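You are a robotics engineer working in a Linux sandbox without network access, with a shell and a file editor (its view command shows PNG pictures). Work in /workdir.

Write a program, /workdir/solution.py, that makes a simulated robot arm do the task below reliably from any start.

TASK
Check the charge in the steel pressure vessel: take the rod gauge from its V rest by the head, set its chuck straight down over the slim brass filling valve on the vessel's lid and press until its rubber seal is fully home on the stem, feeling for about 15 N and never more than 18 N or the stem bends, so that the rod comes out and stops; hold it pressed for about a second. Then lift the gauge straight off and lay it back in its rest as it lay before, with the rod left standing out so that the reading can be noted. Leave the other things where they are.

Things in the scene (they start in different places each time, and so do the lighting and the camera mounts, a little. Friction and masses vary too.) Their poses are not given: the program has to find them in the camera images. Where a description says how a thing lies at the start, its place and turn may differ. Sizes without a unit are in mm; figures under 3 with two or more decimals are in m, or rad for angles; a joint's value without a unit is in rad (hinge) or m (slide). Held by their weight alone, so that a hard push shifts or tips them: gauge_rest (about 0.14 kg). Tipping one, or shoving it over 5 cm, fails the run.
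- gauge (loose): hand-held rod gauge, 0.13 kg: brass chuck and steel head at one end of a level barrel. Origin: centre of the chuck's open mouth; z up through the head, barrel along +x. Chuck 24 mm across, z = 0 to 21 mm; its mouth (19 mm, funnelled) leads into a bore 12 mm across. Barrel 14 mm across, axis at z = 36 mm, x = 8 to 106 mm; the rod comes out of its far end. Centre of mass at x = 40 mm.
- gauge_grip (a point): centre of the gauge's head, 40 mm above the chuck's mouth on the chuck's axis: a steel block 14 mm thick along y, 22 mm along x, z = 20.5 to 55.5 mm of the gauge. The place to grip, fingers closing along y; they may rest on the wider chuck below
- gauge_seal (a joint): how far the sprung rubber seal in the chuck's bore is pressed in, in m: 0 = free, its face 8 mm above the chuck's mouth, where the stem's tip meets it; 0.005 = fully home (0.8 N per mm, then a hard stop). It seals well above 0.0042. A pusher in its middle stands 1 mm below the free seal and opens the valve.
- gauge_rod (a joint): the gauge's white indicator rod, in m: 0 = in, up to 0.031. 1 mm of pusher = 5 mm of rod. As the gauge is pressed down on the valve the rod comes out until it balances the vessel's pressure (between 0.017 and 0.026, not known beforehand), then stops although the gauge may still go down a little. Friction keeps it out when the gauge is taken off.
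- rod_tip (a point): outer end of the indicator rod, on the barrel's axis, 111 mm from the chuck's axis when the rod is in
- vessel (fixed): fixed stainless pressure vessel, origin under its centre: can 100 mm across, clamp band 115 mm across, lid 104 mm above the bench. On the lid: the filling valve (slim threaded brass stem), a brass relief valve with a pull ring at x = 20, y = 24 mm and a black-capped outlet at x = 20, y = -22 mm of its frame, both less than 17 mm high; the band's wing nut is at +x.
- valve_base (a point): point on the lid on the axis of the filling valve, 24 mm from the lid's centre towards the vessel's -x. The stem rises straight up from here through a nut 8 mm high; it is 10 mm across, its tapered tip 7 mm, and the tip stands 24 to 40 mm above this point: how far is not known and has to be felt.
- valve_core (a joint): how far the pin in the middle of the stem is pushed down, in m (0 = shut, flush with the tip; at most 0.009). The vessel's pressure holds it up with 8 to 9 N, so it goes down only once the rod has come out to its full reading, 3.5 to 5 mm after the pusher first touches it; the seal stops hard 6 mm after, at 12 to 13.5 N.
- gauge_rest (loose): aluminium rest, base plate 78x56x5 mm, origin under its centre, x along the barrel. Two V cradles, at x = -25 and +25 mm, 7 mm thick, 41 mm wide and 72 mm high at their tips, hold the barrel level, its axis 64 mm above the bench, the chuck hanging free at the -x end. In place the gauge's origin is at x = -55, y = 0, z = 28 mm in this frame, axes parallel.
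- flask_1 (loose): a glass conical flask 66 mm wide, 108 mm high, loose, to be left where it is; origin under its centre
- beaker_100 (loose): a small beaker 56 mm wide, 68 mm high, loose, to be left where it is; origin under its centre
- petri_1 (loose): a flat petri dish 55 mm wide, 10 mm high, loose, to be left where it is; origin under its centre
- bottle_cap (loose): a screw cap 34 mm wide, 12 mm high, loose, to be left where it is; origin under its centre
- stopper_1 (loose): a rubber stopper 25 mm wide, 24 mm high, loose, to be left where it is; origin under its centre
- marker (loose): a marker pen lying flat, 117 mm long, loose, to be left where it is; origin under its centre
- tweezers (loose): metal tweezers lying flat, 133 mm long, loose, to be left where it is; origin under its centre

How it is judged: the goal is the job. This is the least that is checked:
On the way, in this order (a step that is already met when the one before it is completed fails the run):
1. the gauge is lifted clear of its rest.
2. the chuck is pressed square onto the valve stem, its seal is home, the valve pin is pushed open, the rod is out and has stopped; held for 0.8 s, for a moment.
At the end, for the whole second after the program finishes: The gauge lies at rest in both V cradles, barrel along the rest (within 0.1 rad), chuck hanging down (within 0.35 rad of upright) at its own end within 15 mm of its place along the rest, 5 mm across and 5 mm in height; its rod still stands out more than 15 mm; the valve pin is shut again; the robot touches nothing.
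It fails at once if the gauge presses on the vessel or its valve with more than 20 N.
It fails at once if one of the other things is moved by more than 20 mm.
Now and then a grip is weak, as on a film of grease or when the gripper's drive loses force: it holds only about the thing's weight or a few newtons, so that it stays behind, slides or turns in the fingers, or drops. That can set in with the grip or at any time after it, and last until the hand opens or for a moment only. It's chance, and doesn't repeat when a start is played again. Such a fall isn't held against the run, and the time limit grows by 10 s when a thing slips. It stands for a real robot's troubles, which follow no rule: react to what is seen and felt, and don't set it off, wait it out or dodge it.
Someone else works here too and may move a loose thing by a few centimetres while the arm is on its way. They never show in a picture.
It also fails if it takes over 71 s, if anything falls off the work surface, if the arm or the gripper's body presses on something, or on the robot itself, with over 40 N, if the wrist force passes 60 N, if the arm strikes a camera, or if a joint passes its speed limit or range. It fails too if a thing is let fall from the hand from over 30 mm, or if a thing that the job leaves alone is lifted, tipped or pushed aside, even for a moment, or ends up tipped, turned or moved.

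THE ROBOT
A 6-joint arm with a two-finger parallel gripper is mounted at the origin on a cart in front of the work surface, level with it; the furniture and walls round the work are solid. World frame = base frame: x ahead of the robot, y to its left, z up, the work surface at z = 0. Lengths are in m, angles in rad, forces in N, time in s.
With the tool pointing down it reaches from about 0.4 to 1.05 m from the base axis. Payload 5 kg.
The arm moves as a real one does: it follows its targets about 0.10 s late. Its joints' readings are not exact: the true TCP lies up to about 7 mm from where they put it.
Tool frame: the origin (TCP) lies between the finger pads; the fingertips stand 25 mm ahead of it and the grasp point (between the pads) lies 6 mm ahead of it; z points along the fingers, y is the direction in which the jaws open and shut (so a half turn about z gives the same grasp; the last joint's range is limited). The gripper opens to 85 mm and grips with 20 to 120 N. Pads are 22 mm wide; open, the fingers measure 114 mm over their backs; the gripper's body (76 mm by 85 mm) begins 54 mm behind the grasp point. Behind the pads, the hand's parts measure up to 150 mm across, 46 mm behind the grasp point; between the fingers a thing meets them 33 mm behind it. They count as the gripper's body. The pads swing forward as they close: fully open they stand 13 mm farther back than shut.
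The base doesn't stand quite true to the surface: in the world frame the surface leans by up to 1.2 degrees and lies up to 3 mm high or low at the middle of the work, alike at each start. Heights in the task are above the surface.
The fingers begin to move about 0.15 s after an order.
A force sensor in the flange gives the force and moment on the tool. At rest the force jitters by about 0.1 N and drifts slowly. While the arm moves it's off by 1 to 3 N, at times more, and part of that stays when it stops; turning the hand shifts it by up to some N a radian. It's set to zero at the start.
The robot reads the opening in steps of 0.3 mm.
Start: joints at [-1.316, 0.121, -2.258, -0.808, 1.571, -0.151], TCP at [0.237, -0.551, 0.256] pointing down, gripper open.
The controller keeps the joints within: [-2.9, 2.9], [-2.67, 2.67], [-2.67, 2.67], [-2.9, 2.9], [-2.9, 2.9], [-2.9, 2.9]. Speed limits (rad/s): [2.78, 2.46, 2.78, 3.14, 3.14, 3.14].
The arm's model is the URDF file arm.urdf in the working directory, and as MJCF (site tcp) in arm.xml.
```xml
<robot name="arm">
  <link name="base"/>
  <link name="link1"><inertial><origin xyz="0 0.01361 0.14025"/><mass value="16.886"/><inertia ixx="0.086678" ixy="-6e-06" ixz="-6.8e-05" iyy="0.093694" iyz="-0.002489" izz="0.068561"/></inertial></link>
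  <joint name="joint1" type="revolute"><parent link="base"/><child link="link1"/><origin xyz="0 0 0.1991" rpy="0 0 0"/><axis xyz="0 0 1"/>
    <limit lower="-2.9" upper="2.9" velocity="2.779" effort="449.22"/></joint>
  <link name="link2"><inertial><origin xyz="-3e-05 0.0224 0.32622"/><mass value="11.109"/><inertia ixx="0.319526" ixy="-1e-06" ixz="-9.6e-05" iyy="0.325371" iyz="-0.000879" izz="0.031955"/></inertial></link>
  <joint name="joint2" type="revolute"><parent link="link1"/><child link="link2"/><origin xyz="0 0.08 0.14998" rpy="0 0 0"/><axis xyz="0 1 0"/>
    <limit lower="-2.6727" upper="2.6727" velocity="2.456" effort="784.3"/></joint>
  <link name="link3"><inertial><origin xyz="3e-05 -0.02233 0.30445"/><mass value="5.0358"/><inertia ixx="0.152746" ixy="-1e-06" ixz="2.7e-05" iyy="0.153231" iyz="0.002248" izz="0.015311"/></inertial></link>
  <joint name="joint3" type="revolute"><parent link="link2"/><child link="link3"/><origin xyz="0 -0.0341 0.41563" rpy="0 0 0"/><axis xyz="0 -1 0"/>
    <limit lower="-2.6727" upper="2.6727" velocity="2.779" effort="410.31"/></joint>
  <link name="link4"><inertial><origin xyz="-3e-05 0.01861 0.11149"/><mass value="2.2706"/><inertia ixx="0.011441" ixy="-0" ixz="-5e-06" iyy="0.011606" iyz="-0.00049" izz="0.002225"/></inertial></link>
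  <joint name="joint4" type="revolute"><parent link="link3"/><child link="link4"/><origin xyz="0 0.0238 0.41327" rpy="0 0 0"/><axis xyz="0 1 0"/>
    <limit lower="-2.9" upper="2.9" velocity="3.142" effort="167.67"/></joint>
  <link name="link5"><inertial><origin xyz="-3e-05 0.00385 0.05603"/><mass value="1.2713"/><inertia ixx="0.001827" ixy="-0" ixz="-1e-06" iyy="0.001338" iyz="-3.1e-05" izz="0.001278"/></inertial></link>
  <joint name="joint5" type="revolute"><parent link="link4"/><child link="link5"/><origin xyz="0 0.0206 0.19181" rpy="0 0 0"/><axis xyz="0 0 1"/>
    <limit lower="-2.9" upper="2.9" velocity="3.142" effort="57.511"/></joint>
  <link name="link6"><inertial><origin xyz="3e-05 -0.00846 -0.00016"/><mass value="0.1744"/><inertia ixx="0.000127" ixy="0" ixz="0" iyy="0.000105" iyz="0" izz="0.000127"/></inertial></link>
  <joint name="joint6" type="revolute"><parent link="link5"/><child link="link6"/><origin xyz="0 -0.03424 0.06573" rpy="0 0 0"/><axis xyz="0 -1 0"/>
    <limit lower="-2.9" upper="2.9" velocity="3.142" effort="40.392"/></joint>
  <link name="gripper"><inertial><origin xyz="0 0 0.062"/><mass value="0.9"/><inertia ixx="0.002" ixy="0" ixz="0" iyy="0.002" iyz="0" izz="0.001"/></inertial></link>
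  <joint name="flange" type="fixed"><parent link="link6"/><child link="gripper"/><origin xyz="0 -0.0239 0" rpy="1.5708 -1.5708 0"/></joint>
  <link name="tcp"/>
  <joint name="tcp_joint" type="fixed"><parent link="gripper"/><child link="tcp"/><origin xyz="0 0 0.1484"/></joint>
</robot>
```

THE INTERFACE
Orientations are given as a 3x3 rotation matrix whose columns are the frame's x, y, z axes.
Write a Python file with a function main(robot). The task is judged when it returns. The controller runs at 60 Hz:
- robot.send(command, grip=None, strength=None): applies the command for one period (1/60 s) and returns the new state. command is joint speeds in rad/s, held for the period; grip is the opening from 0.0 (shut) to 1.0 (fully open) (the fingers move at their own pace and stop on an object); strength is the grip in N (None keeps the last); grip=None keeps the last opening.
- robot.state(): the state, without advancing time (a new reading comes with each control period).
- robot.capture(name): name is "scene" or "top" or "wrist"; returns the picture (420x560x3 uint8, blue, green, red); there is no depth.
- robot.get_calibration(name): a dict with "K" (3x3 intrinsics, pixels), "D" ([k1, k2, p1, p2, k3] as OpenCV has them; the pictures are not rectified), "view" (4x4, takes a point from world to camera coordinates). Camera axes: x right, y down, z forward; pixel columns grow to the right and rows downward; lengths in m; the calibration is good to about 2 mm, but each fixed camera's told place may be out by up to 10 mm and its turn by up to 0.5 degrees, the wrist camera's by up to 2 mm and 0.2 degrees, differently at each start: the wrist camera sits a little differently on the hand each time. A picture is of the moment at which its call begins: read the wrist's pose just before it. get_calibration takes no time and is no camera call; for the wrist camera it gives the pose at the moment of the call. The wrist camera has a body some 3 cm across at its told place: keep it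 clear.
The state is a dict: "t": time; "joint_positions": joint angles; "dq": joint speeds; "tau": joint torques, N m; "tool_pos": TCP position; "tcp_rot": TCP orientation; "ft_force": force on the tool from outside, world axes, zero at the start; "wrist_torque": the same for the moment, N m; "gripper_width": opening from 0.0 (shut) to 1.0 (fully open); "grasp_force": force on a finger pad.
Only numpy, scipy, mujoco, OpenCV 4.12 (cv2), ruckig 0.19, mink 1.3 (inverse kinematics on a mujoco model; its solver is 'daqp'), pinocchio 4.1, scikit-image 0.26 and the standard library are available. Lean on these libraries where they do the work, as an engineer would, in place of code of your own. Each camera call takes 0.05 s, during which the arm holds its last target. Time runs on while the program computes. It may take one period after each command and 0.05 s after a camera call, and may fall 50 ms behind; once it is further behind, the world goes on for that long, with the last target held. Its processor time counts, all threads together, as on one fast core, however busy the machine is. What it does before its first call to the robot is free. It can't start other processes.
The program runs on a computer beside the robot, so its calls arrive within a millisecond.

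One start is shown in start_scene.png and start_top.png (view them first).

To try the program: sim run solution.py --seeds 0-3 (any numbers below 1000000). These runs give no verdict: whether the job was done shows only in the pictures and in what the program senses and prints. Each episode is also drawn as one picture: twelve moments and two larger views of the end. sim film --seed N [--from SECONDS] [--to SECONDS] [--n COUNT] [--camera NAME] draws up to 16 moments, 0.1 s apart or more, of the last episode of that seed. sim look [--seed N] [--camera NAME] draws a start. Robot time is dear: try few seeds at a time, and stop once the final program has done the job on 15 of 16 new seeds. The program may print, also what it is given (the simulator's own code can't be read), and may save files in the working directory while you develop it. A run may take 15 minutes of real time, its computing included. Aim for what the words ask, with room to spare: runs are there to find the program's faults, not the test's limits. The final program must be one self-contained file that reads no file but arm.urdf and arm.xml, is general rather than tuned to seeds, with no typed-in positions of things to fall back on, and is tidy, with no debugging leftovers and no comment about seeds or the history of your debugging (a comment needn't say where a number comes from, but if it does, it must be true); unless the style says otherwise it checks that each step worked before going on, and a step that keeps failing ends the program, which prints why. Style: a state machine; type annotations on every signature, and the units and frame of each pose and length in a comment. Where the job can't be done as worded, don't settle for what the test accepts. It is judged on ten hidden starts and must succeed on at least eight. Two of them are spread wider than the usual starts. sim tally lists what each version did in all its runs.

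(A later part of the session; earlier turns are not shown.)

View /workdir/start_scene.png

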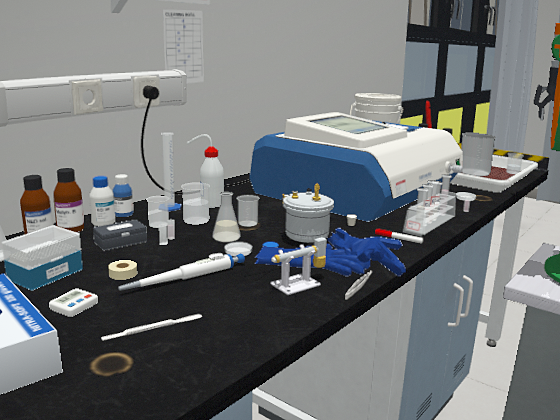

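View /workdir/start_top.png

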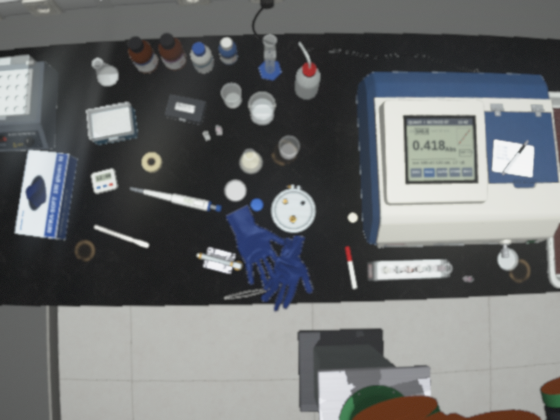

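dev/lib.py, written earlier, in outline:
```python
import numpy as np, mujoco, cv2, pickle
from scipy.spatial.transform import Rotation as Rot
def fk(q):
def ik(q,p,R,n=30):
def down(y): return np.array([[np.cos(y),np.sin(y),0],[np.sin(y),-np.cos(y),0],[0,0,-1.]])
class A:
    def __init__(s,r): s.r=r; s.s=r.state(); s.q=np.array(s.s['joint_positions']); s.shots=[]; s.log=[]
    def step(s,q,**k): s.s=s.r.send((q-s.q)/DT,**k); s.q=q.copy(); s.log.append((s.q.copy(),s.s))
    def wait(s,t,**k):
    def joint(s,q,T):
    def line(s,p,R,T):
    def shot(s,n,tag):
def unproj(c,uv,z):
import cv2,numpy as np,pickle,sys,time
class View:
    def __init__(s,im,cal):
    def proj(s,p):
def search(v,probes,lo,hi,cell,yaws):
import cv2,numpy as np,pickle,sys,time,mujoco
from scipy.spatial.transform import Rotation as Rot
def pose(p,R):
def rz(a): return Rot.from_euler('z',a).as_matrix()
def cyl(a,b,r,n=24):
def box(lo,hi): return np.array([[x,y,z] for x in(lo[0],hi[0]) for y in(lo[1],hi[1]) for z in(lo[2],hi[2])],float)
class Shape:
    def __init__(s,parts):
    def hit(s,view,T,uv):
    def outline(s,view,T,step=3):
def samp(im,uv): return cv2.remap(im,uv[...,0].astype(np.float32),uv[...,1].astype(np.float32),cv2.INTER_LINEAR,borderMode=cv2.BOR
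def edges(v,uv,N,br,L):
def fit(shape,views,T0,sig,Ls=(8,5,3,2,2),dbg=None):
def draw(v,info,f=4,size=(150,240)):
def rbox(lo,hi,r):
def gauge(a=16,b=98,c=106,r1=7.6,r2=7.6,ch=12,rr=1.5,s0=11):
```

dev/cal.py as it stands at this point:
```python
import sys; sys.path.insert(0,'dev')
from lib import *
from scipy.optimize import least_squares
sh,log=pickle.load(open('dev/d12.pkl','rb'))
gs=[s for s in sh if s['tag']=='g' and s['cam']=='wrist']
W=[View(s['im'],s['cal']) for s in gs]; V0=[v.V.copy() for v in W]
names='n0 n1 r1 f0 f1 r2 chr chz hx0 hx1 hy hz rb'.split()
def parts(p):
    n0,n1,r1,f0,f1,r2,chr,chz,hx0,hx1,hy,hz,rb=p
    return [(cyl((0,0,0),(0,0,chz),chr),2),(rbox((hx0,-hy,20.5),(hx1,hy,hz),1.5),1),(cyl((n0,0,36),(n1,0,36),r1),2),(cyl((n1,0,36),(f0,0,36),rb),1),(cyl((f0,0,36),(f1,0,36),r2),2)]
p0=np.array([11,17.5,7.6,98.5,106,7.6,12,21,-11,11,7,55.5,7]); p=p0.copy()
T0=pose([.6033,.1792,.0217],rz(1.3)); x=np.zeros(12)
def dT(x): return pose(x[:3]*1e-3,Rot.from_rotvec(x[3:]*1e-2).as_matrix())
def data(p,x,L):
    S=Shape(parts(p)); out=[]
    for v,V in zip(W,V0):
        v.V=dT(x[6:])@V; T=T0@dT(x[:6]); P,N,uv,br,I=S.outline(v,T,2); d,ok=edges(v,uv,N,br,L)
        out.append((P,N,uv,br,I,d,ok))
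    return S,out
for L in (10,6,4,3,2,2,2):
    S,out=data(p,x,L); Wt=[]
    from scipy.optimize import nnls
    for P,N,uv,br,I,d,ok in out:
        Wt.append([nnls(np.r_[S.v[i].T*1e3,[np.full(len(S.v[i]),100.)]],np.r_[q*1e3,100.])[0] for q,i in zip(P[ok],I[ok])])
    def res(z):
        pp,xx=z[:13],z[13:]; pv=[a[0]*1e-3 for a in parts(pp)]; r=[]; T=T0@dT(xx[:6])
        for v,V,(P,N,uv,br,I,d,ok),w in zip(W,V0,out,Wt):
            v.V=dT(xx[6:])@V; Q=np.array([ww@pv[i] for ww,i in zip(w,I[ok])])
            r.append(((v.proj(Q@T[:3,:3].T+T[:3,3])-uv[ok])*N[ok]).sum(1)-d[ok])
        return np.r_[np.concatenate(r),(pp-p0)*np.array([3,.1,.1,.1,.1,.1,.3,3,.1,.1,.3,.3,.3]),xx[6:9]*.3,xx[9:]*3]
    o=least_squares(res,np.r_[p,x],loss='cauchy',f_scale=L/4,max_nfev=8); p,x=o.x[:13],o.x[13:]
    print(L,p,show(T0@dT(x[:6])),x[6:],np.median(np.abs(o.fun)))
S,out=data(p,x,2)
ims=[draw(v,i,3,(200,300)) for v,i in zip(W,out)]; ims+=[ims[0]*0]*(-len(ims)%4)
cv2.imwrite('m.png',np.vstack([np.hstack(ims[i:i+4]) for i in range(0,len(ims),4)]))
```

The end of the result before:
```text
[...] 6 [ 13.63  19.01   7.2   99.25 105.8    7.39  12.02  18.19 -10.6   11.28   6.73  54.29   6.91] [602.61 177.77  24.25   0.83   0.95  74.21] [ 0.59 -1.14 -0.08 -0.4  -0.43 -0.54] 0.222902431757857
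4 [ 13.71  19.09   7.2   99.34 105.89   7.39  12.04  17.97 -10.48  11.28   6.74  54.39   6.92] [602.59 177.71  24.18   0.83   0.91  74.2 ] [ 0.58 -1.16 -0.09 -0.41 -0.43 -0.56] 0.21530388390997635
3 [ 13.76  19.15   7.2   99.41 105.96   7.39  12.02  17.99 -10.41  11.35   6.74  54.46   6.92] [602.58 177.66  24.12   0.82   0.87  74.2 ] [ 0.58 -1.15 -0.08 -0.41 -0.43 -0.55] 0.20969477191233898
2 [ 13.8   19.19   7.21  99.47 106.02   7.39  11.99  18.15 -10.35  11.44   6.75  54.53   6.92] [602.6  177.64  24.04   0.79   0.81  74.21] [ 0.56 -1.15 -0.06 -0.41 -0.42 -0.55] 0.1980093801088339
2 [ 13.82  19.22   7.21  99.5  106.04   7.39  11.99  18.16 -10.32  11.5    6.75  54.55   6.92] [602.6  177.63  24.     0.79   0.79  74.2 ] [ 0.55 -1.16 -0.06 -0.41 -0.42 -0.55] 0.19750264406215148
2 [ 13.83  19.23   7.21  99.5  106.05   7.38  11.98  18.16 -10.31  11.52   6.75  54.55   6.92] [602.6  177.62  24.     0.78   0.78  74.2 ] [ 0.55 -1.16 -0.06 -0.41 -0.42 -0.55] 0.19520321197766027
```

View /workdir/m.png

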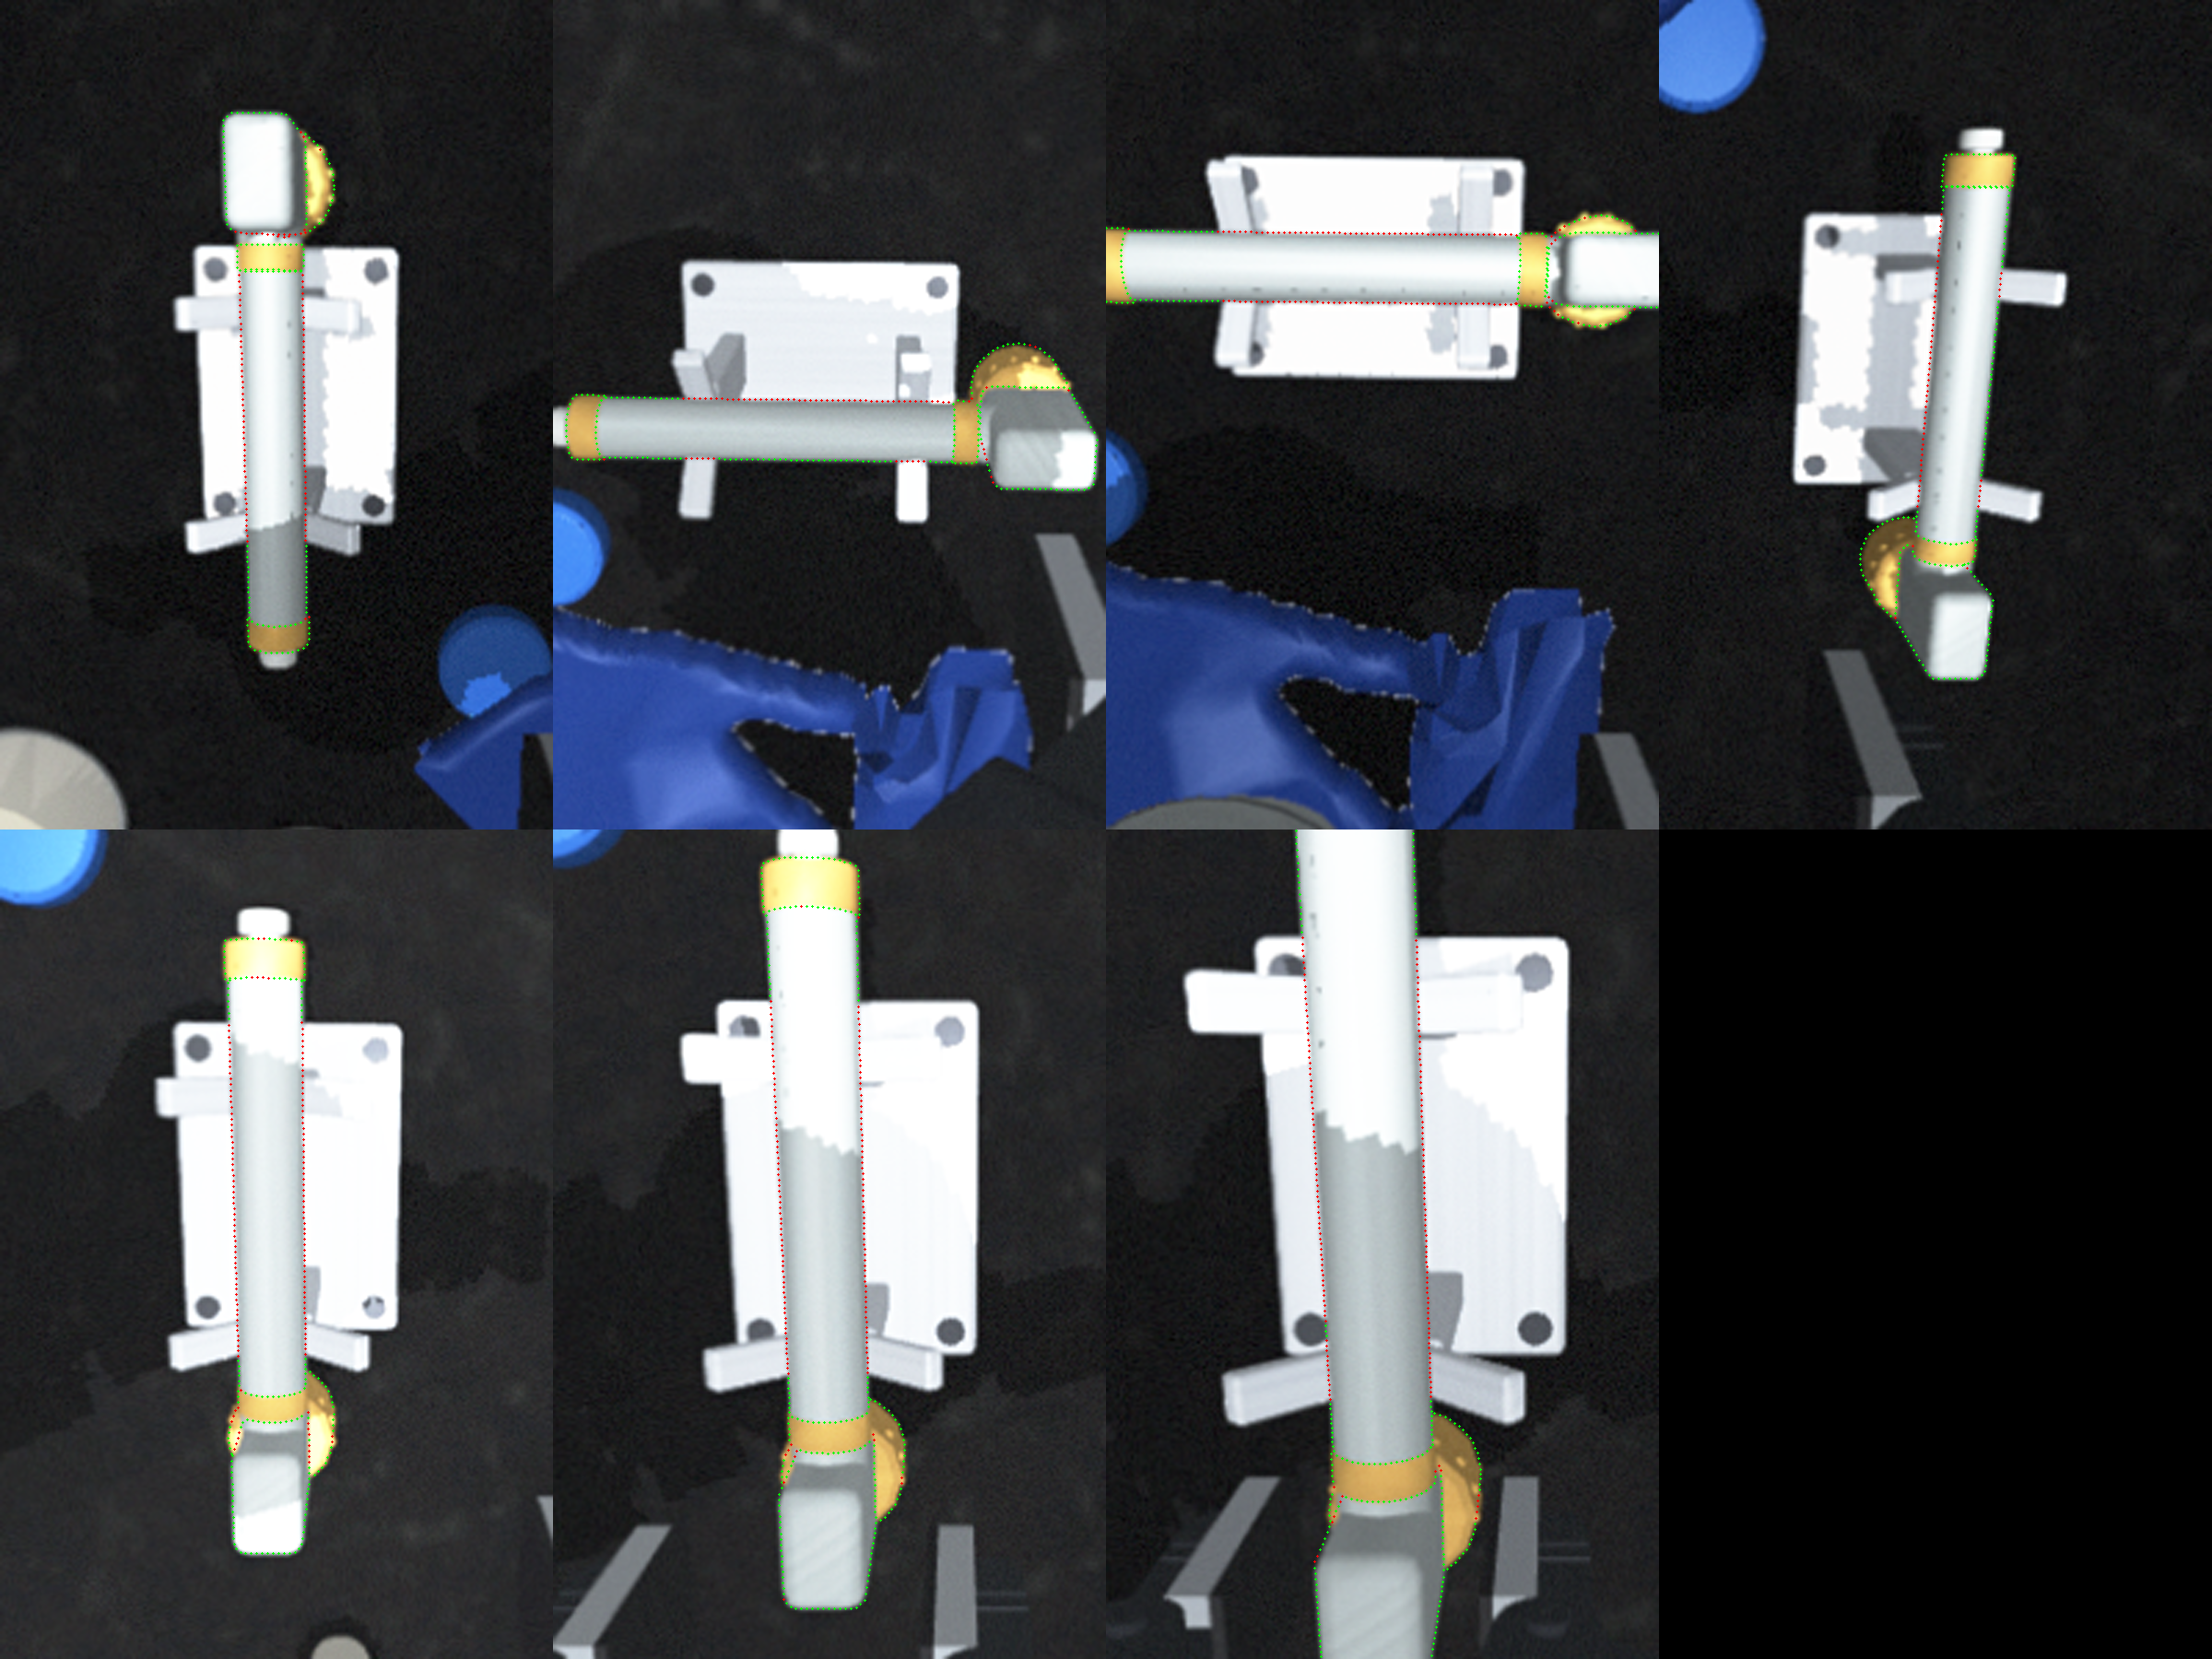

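```bash
cd /workdir; python - <<'E'
s=open('dev/cal.py').read()
a=s.index("names="); b=s.index("T0=pose")
s=s[:a]+'''
def prism(yz,x0,x1): return np.array([[x,y,z] for x in(x0,x1) for y,z in yz],float)
def parts(p):
    n0,n1,r1,f0,f1,r2,chr,chz,ct,rr,hy,hz,rb,v0,ti,to,tz,b0,pw,ox,pl,pw2,th=p
    g=[(np.vstack([cyl((0,0,0),(0,0,chz),chr),cyl((0,0,0.1),(0,0,21),ct)]),2),(rbox((-11,-hy,20.5),(11,hy,hz),rr),1),(cyl((n0,0,36),(n1,0,36),r1),2),(cyl((8,0,36),(f0+1,0,36),rb),1),(cyl((f0,0,36),(f1,0,36),r2),2),(cyl((106,0,36),(111,0,36),4.7),1)]
    r=[box((-pl,-pw2,0),(pl,pw2,5))]
    for x in(-25,25):
        r.append(box((x-th,-pw,5),(x+th,pw,b0+3)))
        for sg in(-1,1): r.append(prism([(0,v0),(sg*ti,72),(sg*to,tz),(0,b0)],x-th,x+th))
    return g+[(q+[ox,0,-28],1) for q in r]
p0=np.array([13.4,18.8,7.2,99.2,105.8,7.4,12,18,10,2.5,7,55.5,7,54.1,17.9,20.5,69,48.5,6,55,39,28,3.5]); p=p0.copy();NP=len(p0)
'''+s[b:]
s=s.replace("z[:13],z[13:]","z[:NP],z[NP:]").replace("o.x[:13],o.x[13:]","o.x[:NP],o.x[NP:]").replace("np.array([3,.1,.1,.1,.1,.1,.3,3,.1,.1,.3,.3,.3])",".3").replace("x=np.zeros(12)","x=np.array([0,0,0,0,0,0,.55,-1.16,0,-.41,-.42,-.55])").replace("pose([.6033,.1792,.0217],rz(1.3))","pose([.6026,.1780,.024],Rot.from_euler('xyz',[.8,.8,74.2],degrees=True).as_matrix())").replace("(10,6,4,3,2,2,2)","(5,3,2,2,2)")
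open('dev/cal2.py','w').write(s)
E
python dev/cal2.py; cp m.png m2.png
cat > dev/ring.py <<'E'
import sys; sys.path.insert(0,'dev')
from lib import *
ims=[]
for f in('d3','d12'):
    sh,log=pickle.load(open(f'dev/{f}.pkl','rb'))
    for s in sh:
        if s['tag']!='v': continue
        v=View(s['im'],s['cal']); t=View(sh[0]['im'],sh[0]['cal']); w,*_=search(t,V,(.35,-.2),(.95,.8),.003,np.arange(36)*np.pi/18-np.pi)
        w,*sc=search(v,V,w[:2]-.04,w[:2]+.04,.002,np.arange(72)*np.pi/36-np.pi); print(w*1e3,np.round(sc,2))
        c=v.proj(np.r_[w[:2]-.024*np.array([np.cos(w[2]),np.sin(w[2])]),.122]).astype(int)
        ims.append(cv2.resize(v.im[c[1]-35:c[1]+35,c[0]-35:c[0]+35],None,fx=6,fy=6,interpolation=cv2.INTER_CUBIC))
ims+=[ims[0]*0]*(-len(ims)%5)
cv2.imwrite('m.png',np.vstack([np.hstack(ims[i:i+5]) for i in range(0,len(ims),5)]))
E
python dev/ring.py
```

View /workdir/m2.png

View /workdir/m.png

```text
5 [ 13.52  18.85   7.26  99.39 105.91   7.4   12.    18.04  10.     2.35   6.84  55.24   6.95  54.06  17.94  20.15  68.99  48.52   6.    53.32  39.15  27.82   2.99] [602.79 177.78  23.88   0.67   0.76  74.25] [ 0.3  -1.19  0.12 -0.46 -0.3  -0.44] 0.22185980417803275
3 [ 13.56  18.88   7.28  99.48 105.94   7.4   11.91  19.57  10.     2.27   6.84  55.21   6.95  53.28  17.72  20.08  69.36  50.45   6.    53.06  38.97  27.82   3.32] [602.8  177.96  23.84   0.68   0.53  74.25] [ 0.25 -1.08  0.35 -0.35 -0.26 -0.41] 0.1912262051628854
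2 [ 13.55  18.9    7.3   99.45 105.94   7.38  11.91  19.82  10.     2.22   6.83  55.19   6.95  53.54  17.79  20.07  69.39  50.55   6.    53.04  38.98  27.83   3.32] [602.8  177.97  23.73   0.67   0.52  74.25] [ 0.26 -1.13  0.27 -0.38 -0.27 -0.42] 0.18815821855317277
2 [ 13.54  18.9    7.29  99.46 105.94   7.38  11.91  19.78  10.     2.2    6.82  55.17   6.94  53.52  17.76  20.06  69.39  50.42   6.    53.04  38.98  27.83   3.32] [602.81 177.97  23.74   0.67   0.52  74.25] [ 0.27 -1.13  0.27 -0.38 -0.27 -0.41] 0.18814761859024848
2 [ 13.54  18.89   7.3   99.44 105.94   7.38  11.9   19.91  10.     2.2    6.82  55.18   6.94  53.51  17.76  20.07  69.39  50.43   6.    53.03  38.98  27.83   3.32] [602.81 177.98  23.74   0.67   0.52  74.25] [ 0.27 -1.13  0.27 -0.38 -0.27 -0.41] 0.1882030455076208
[531.   354.   349.07] [1.   0.44 0.66]
[531.   356.   349.07] [0.98 0.45 0.68]
[531.   352.   436.33] [0.93 0.41 0.58]
[535.  356.  261.8] [0.96 0.55 0.64]
[447.   325.   -87.27] [0.98 0.48 0.68]
[ 445.    325.   -349.07] [1.   0.49 0.66]
[ 445.    327.   -349.07] [0.96 0.47 0.65]
[ 449.    321.   -174.53] [0.97 0.46 0.64]
[443. 321.   0.] [0.97 0.48 0.67]
```

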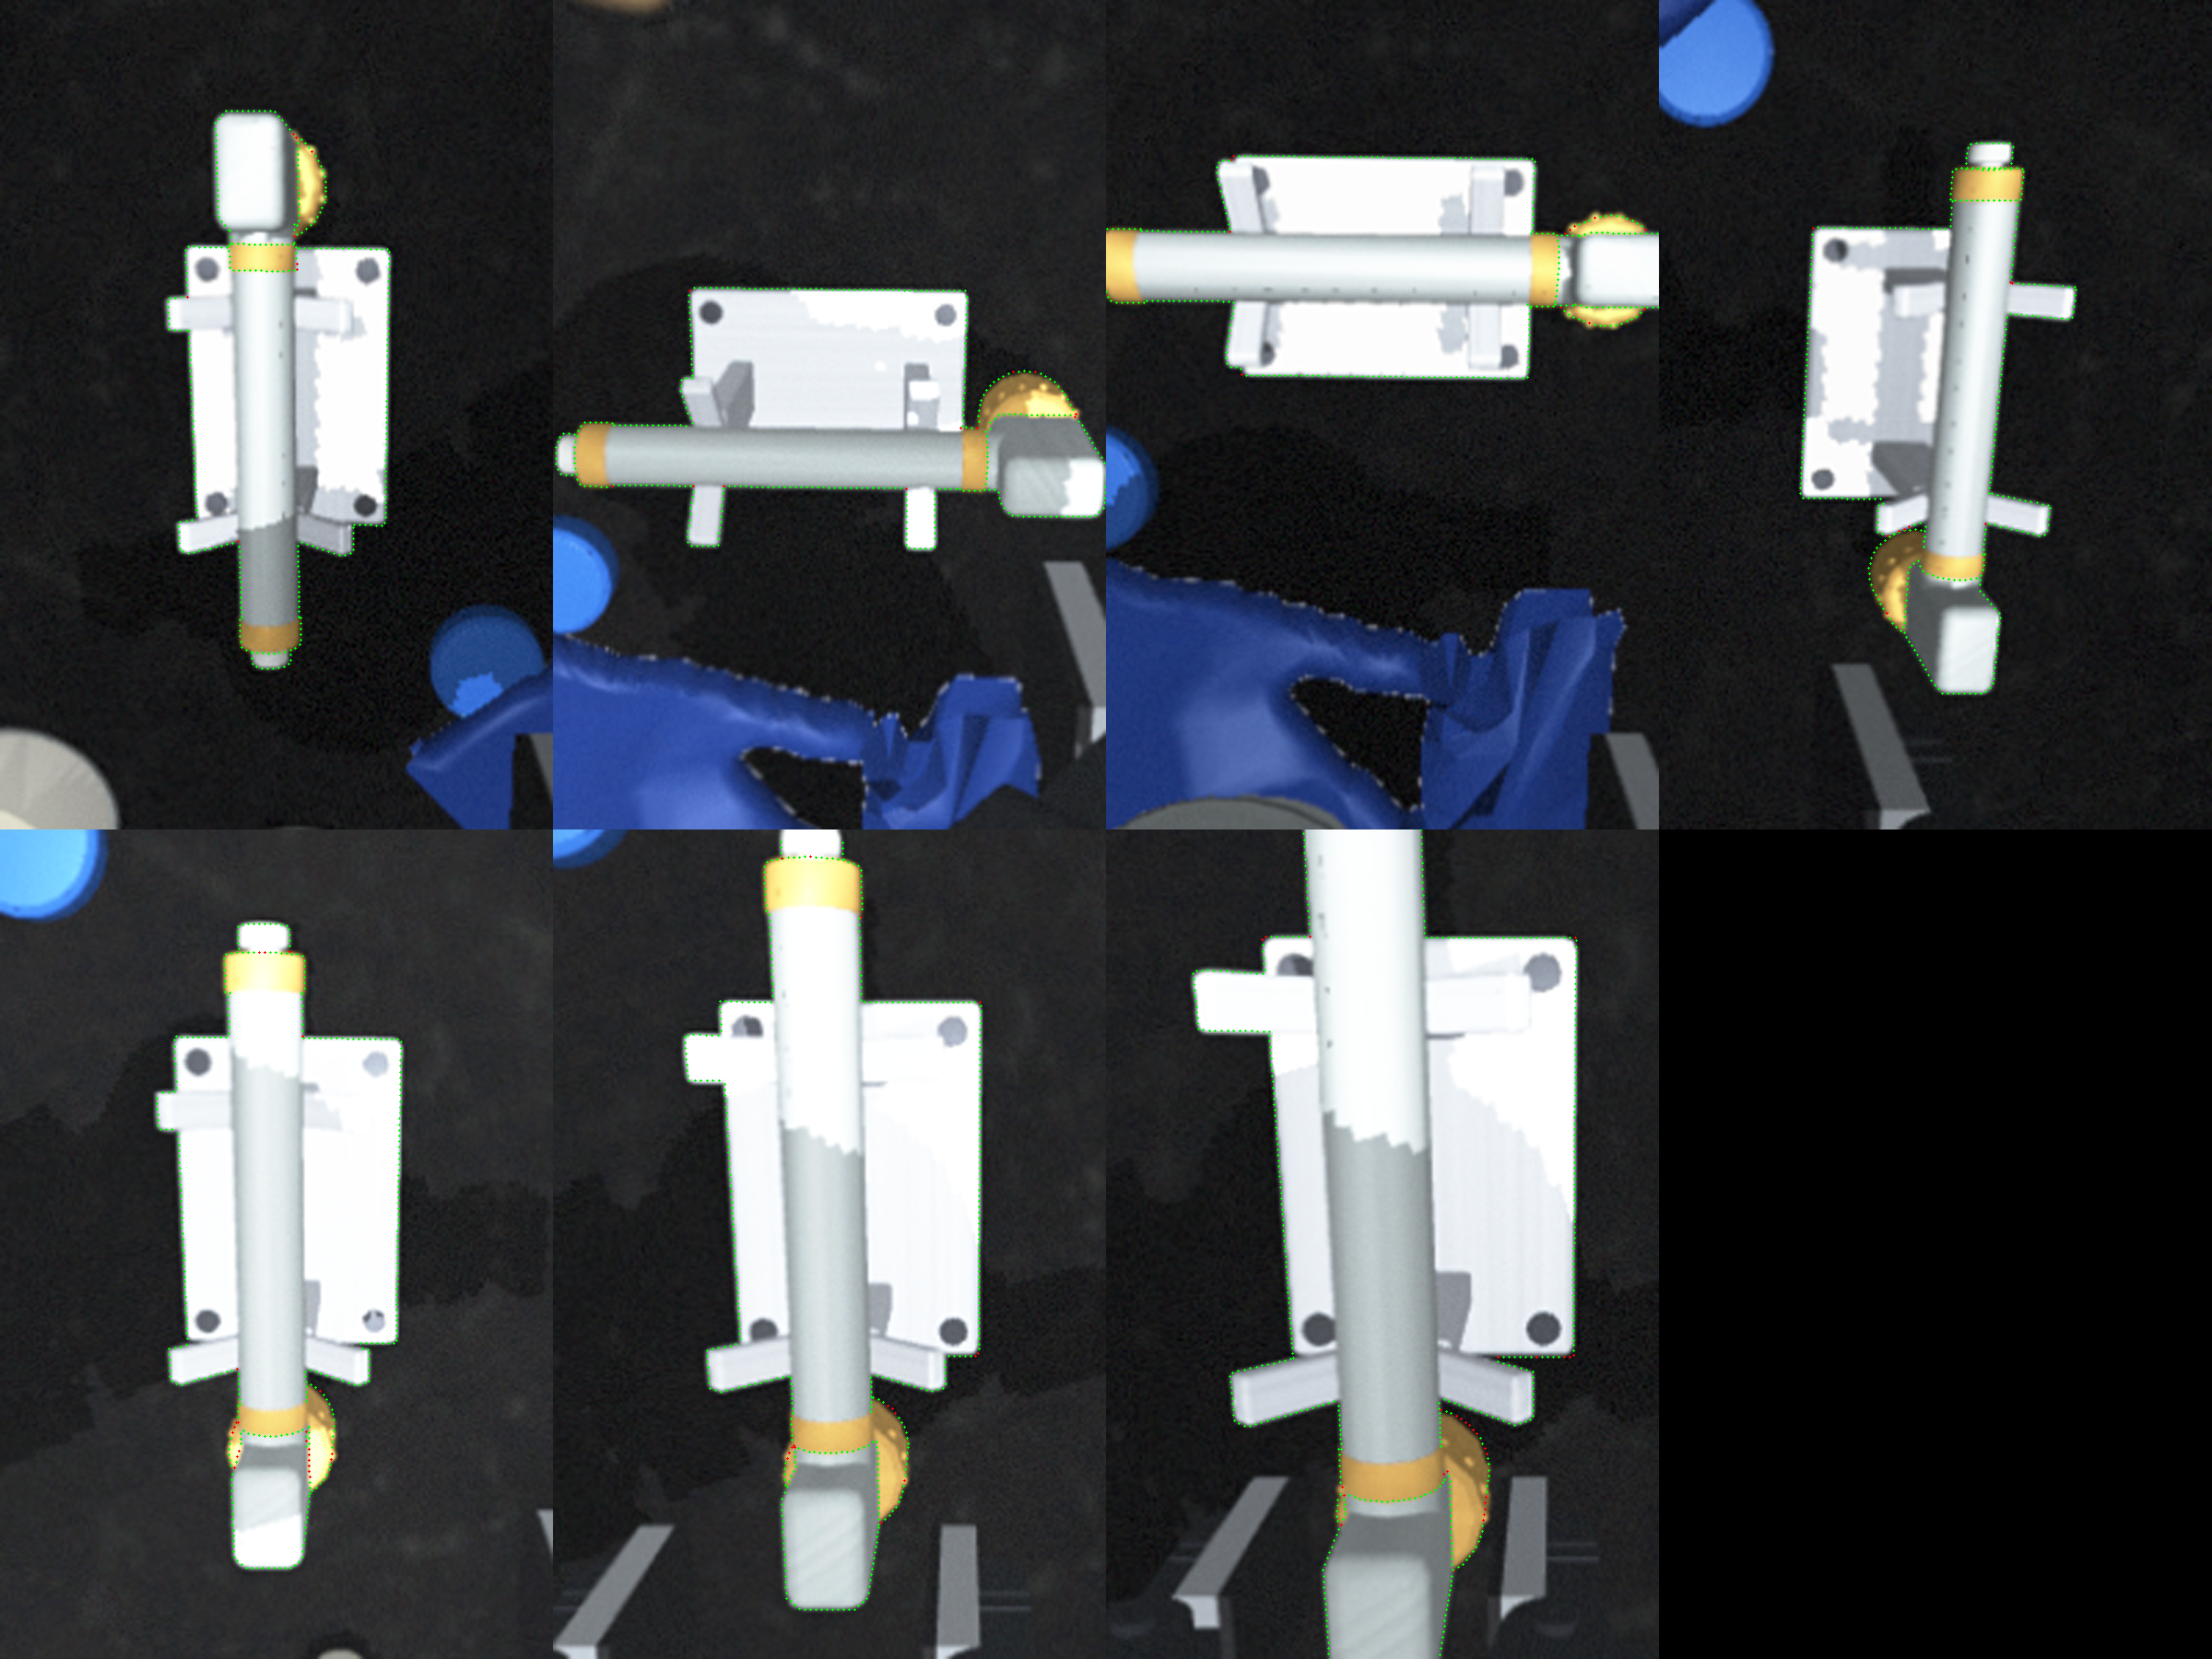

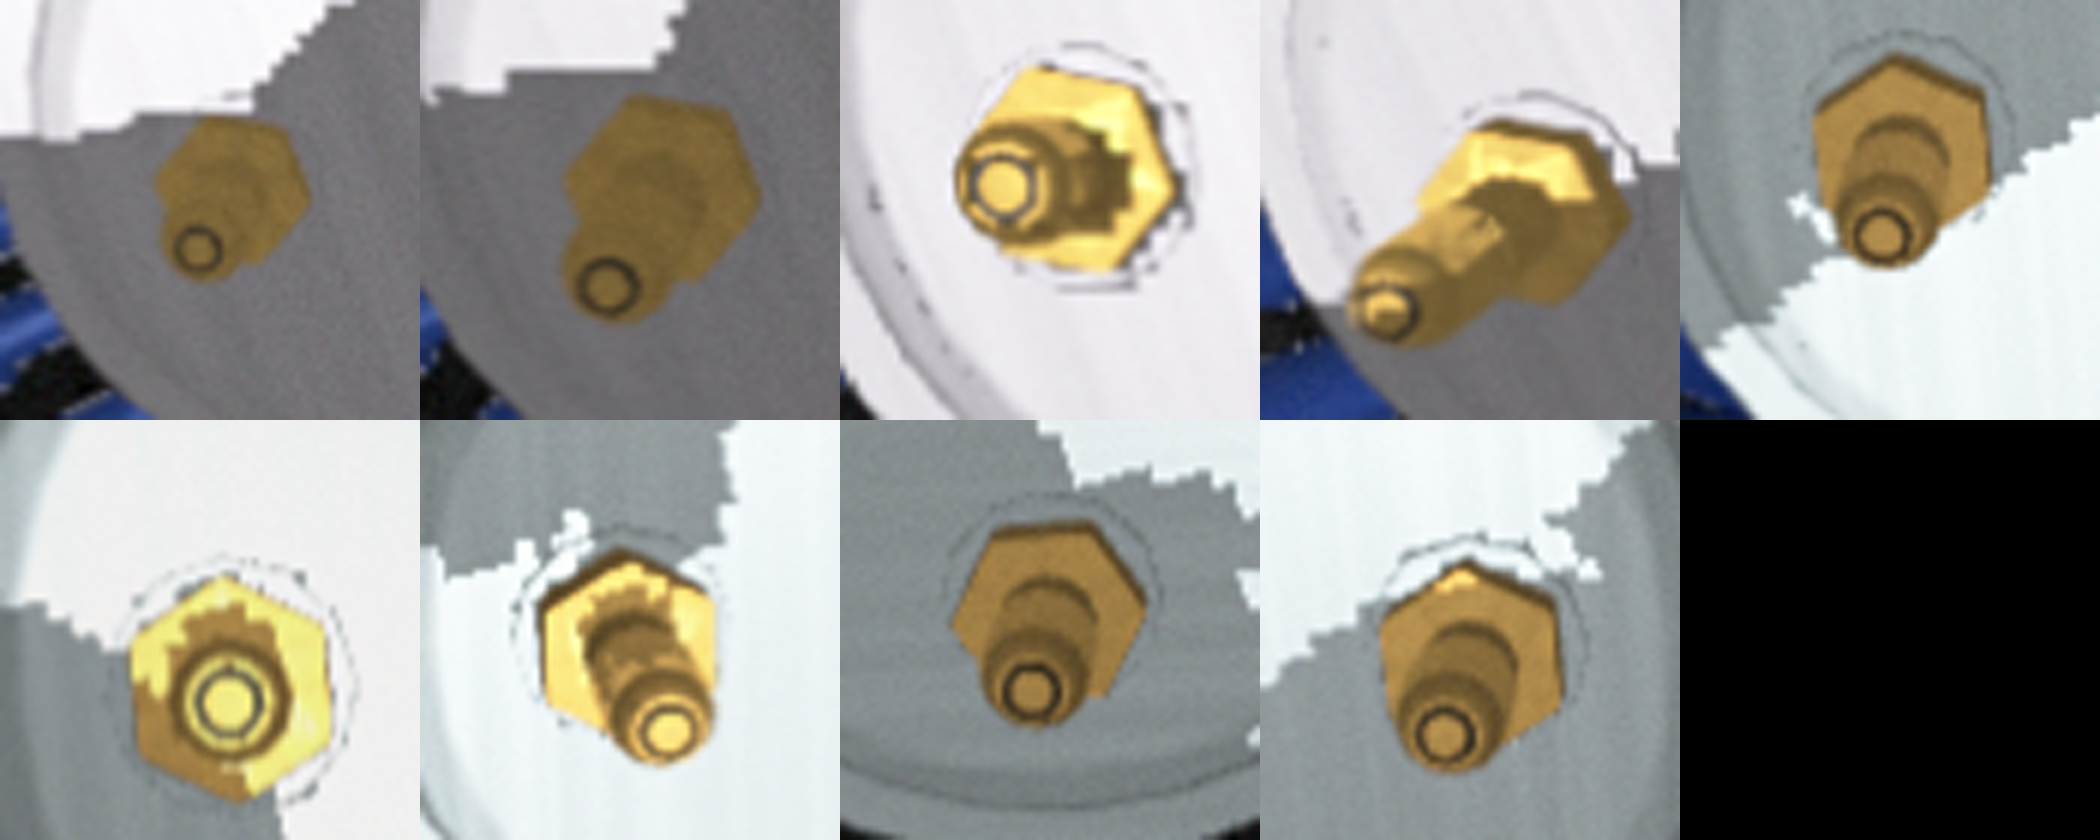

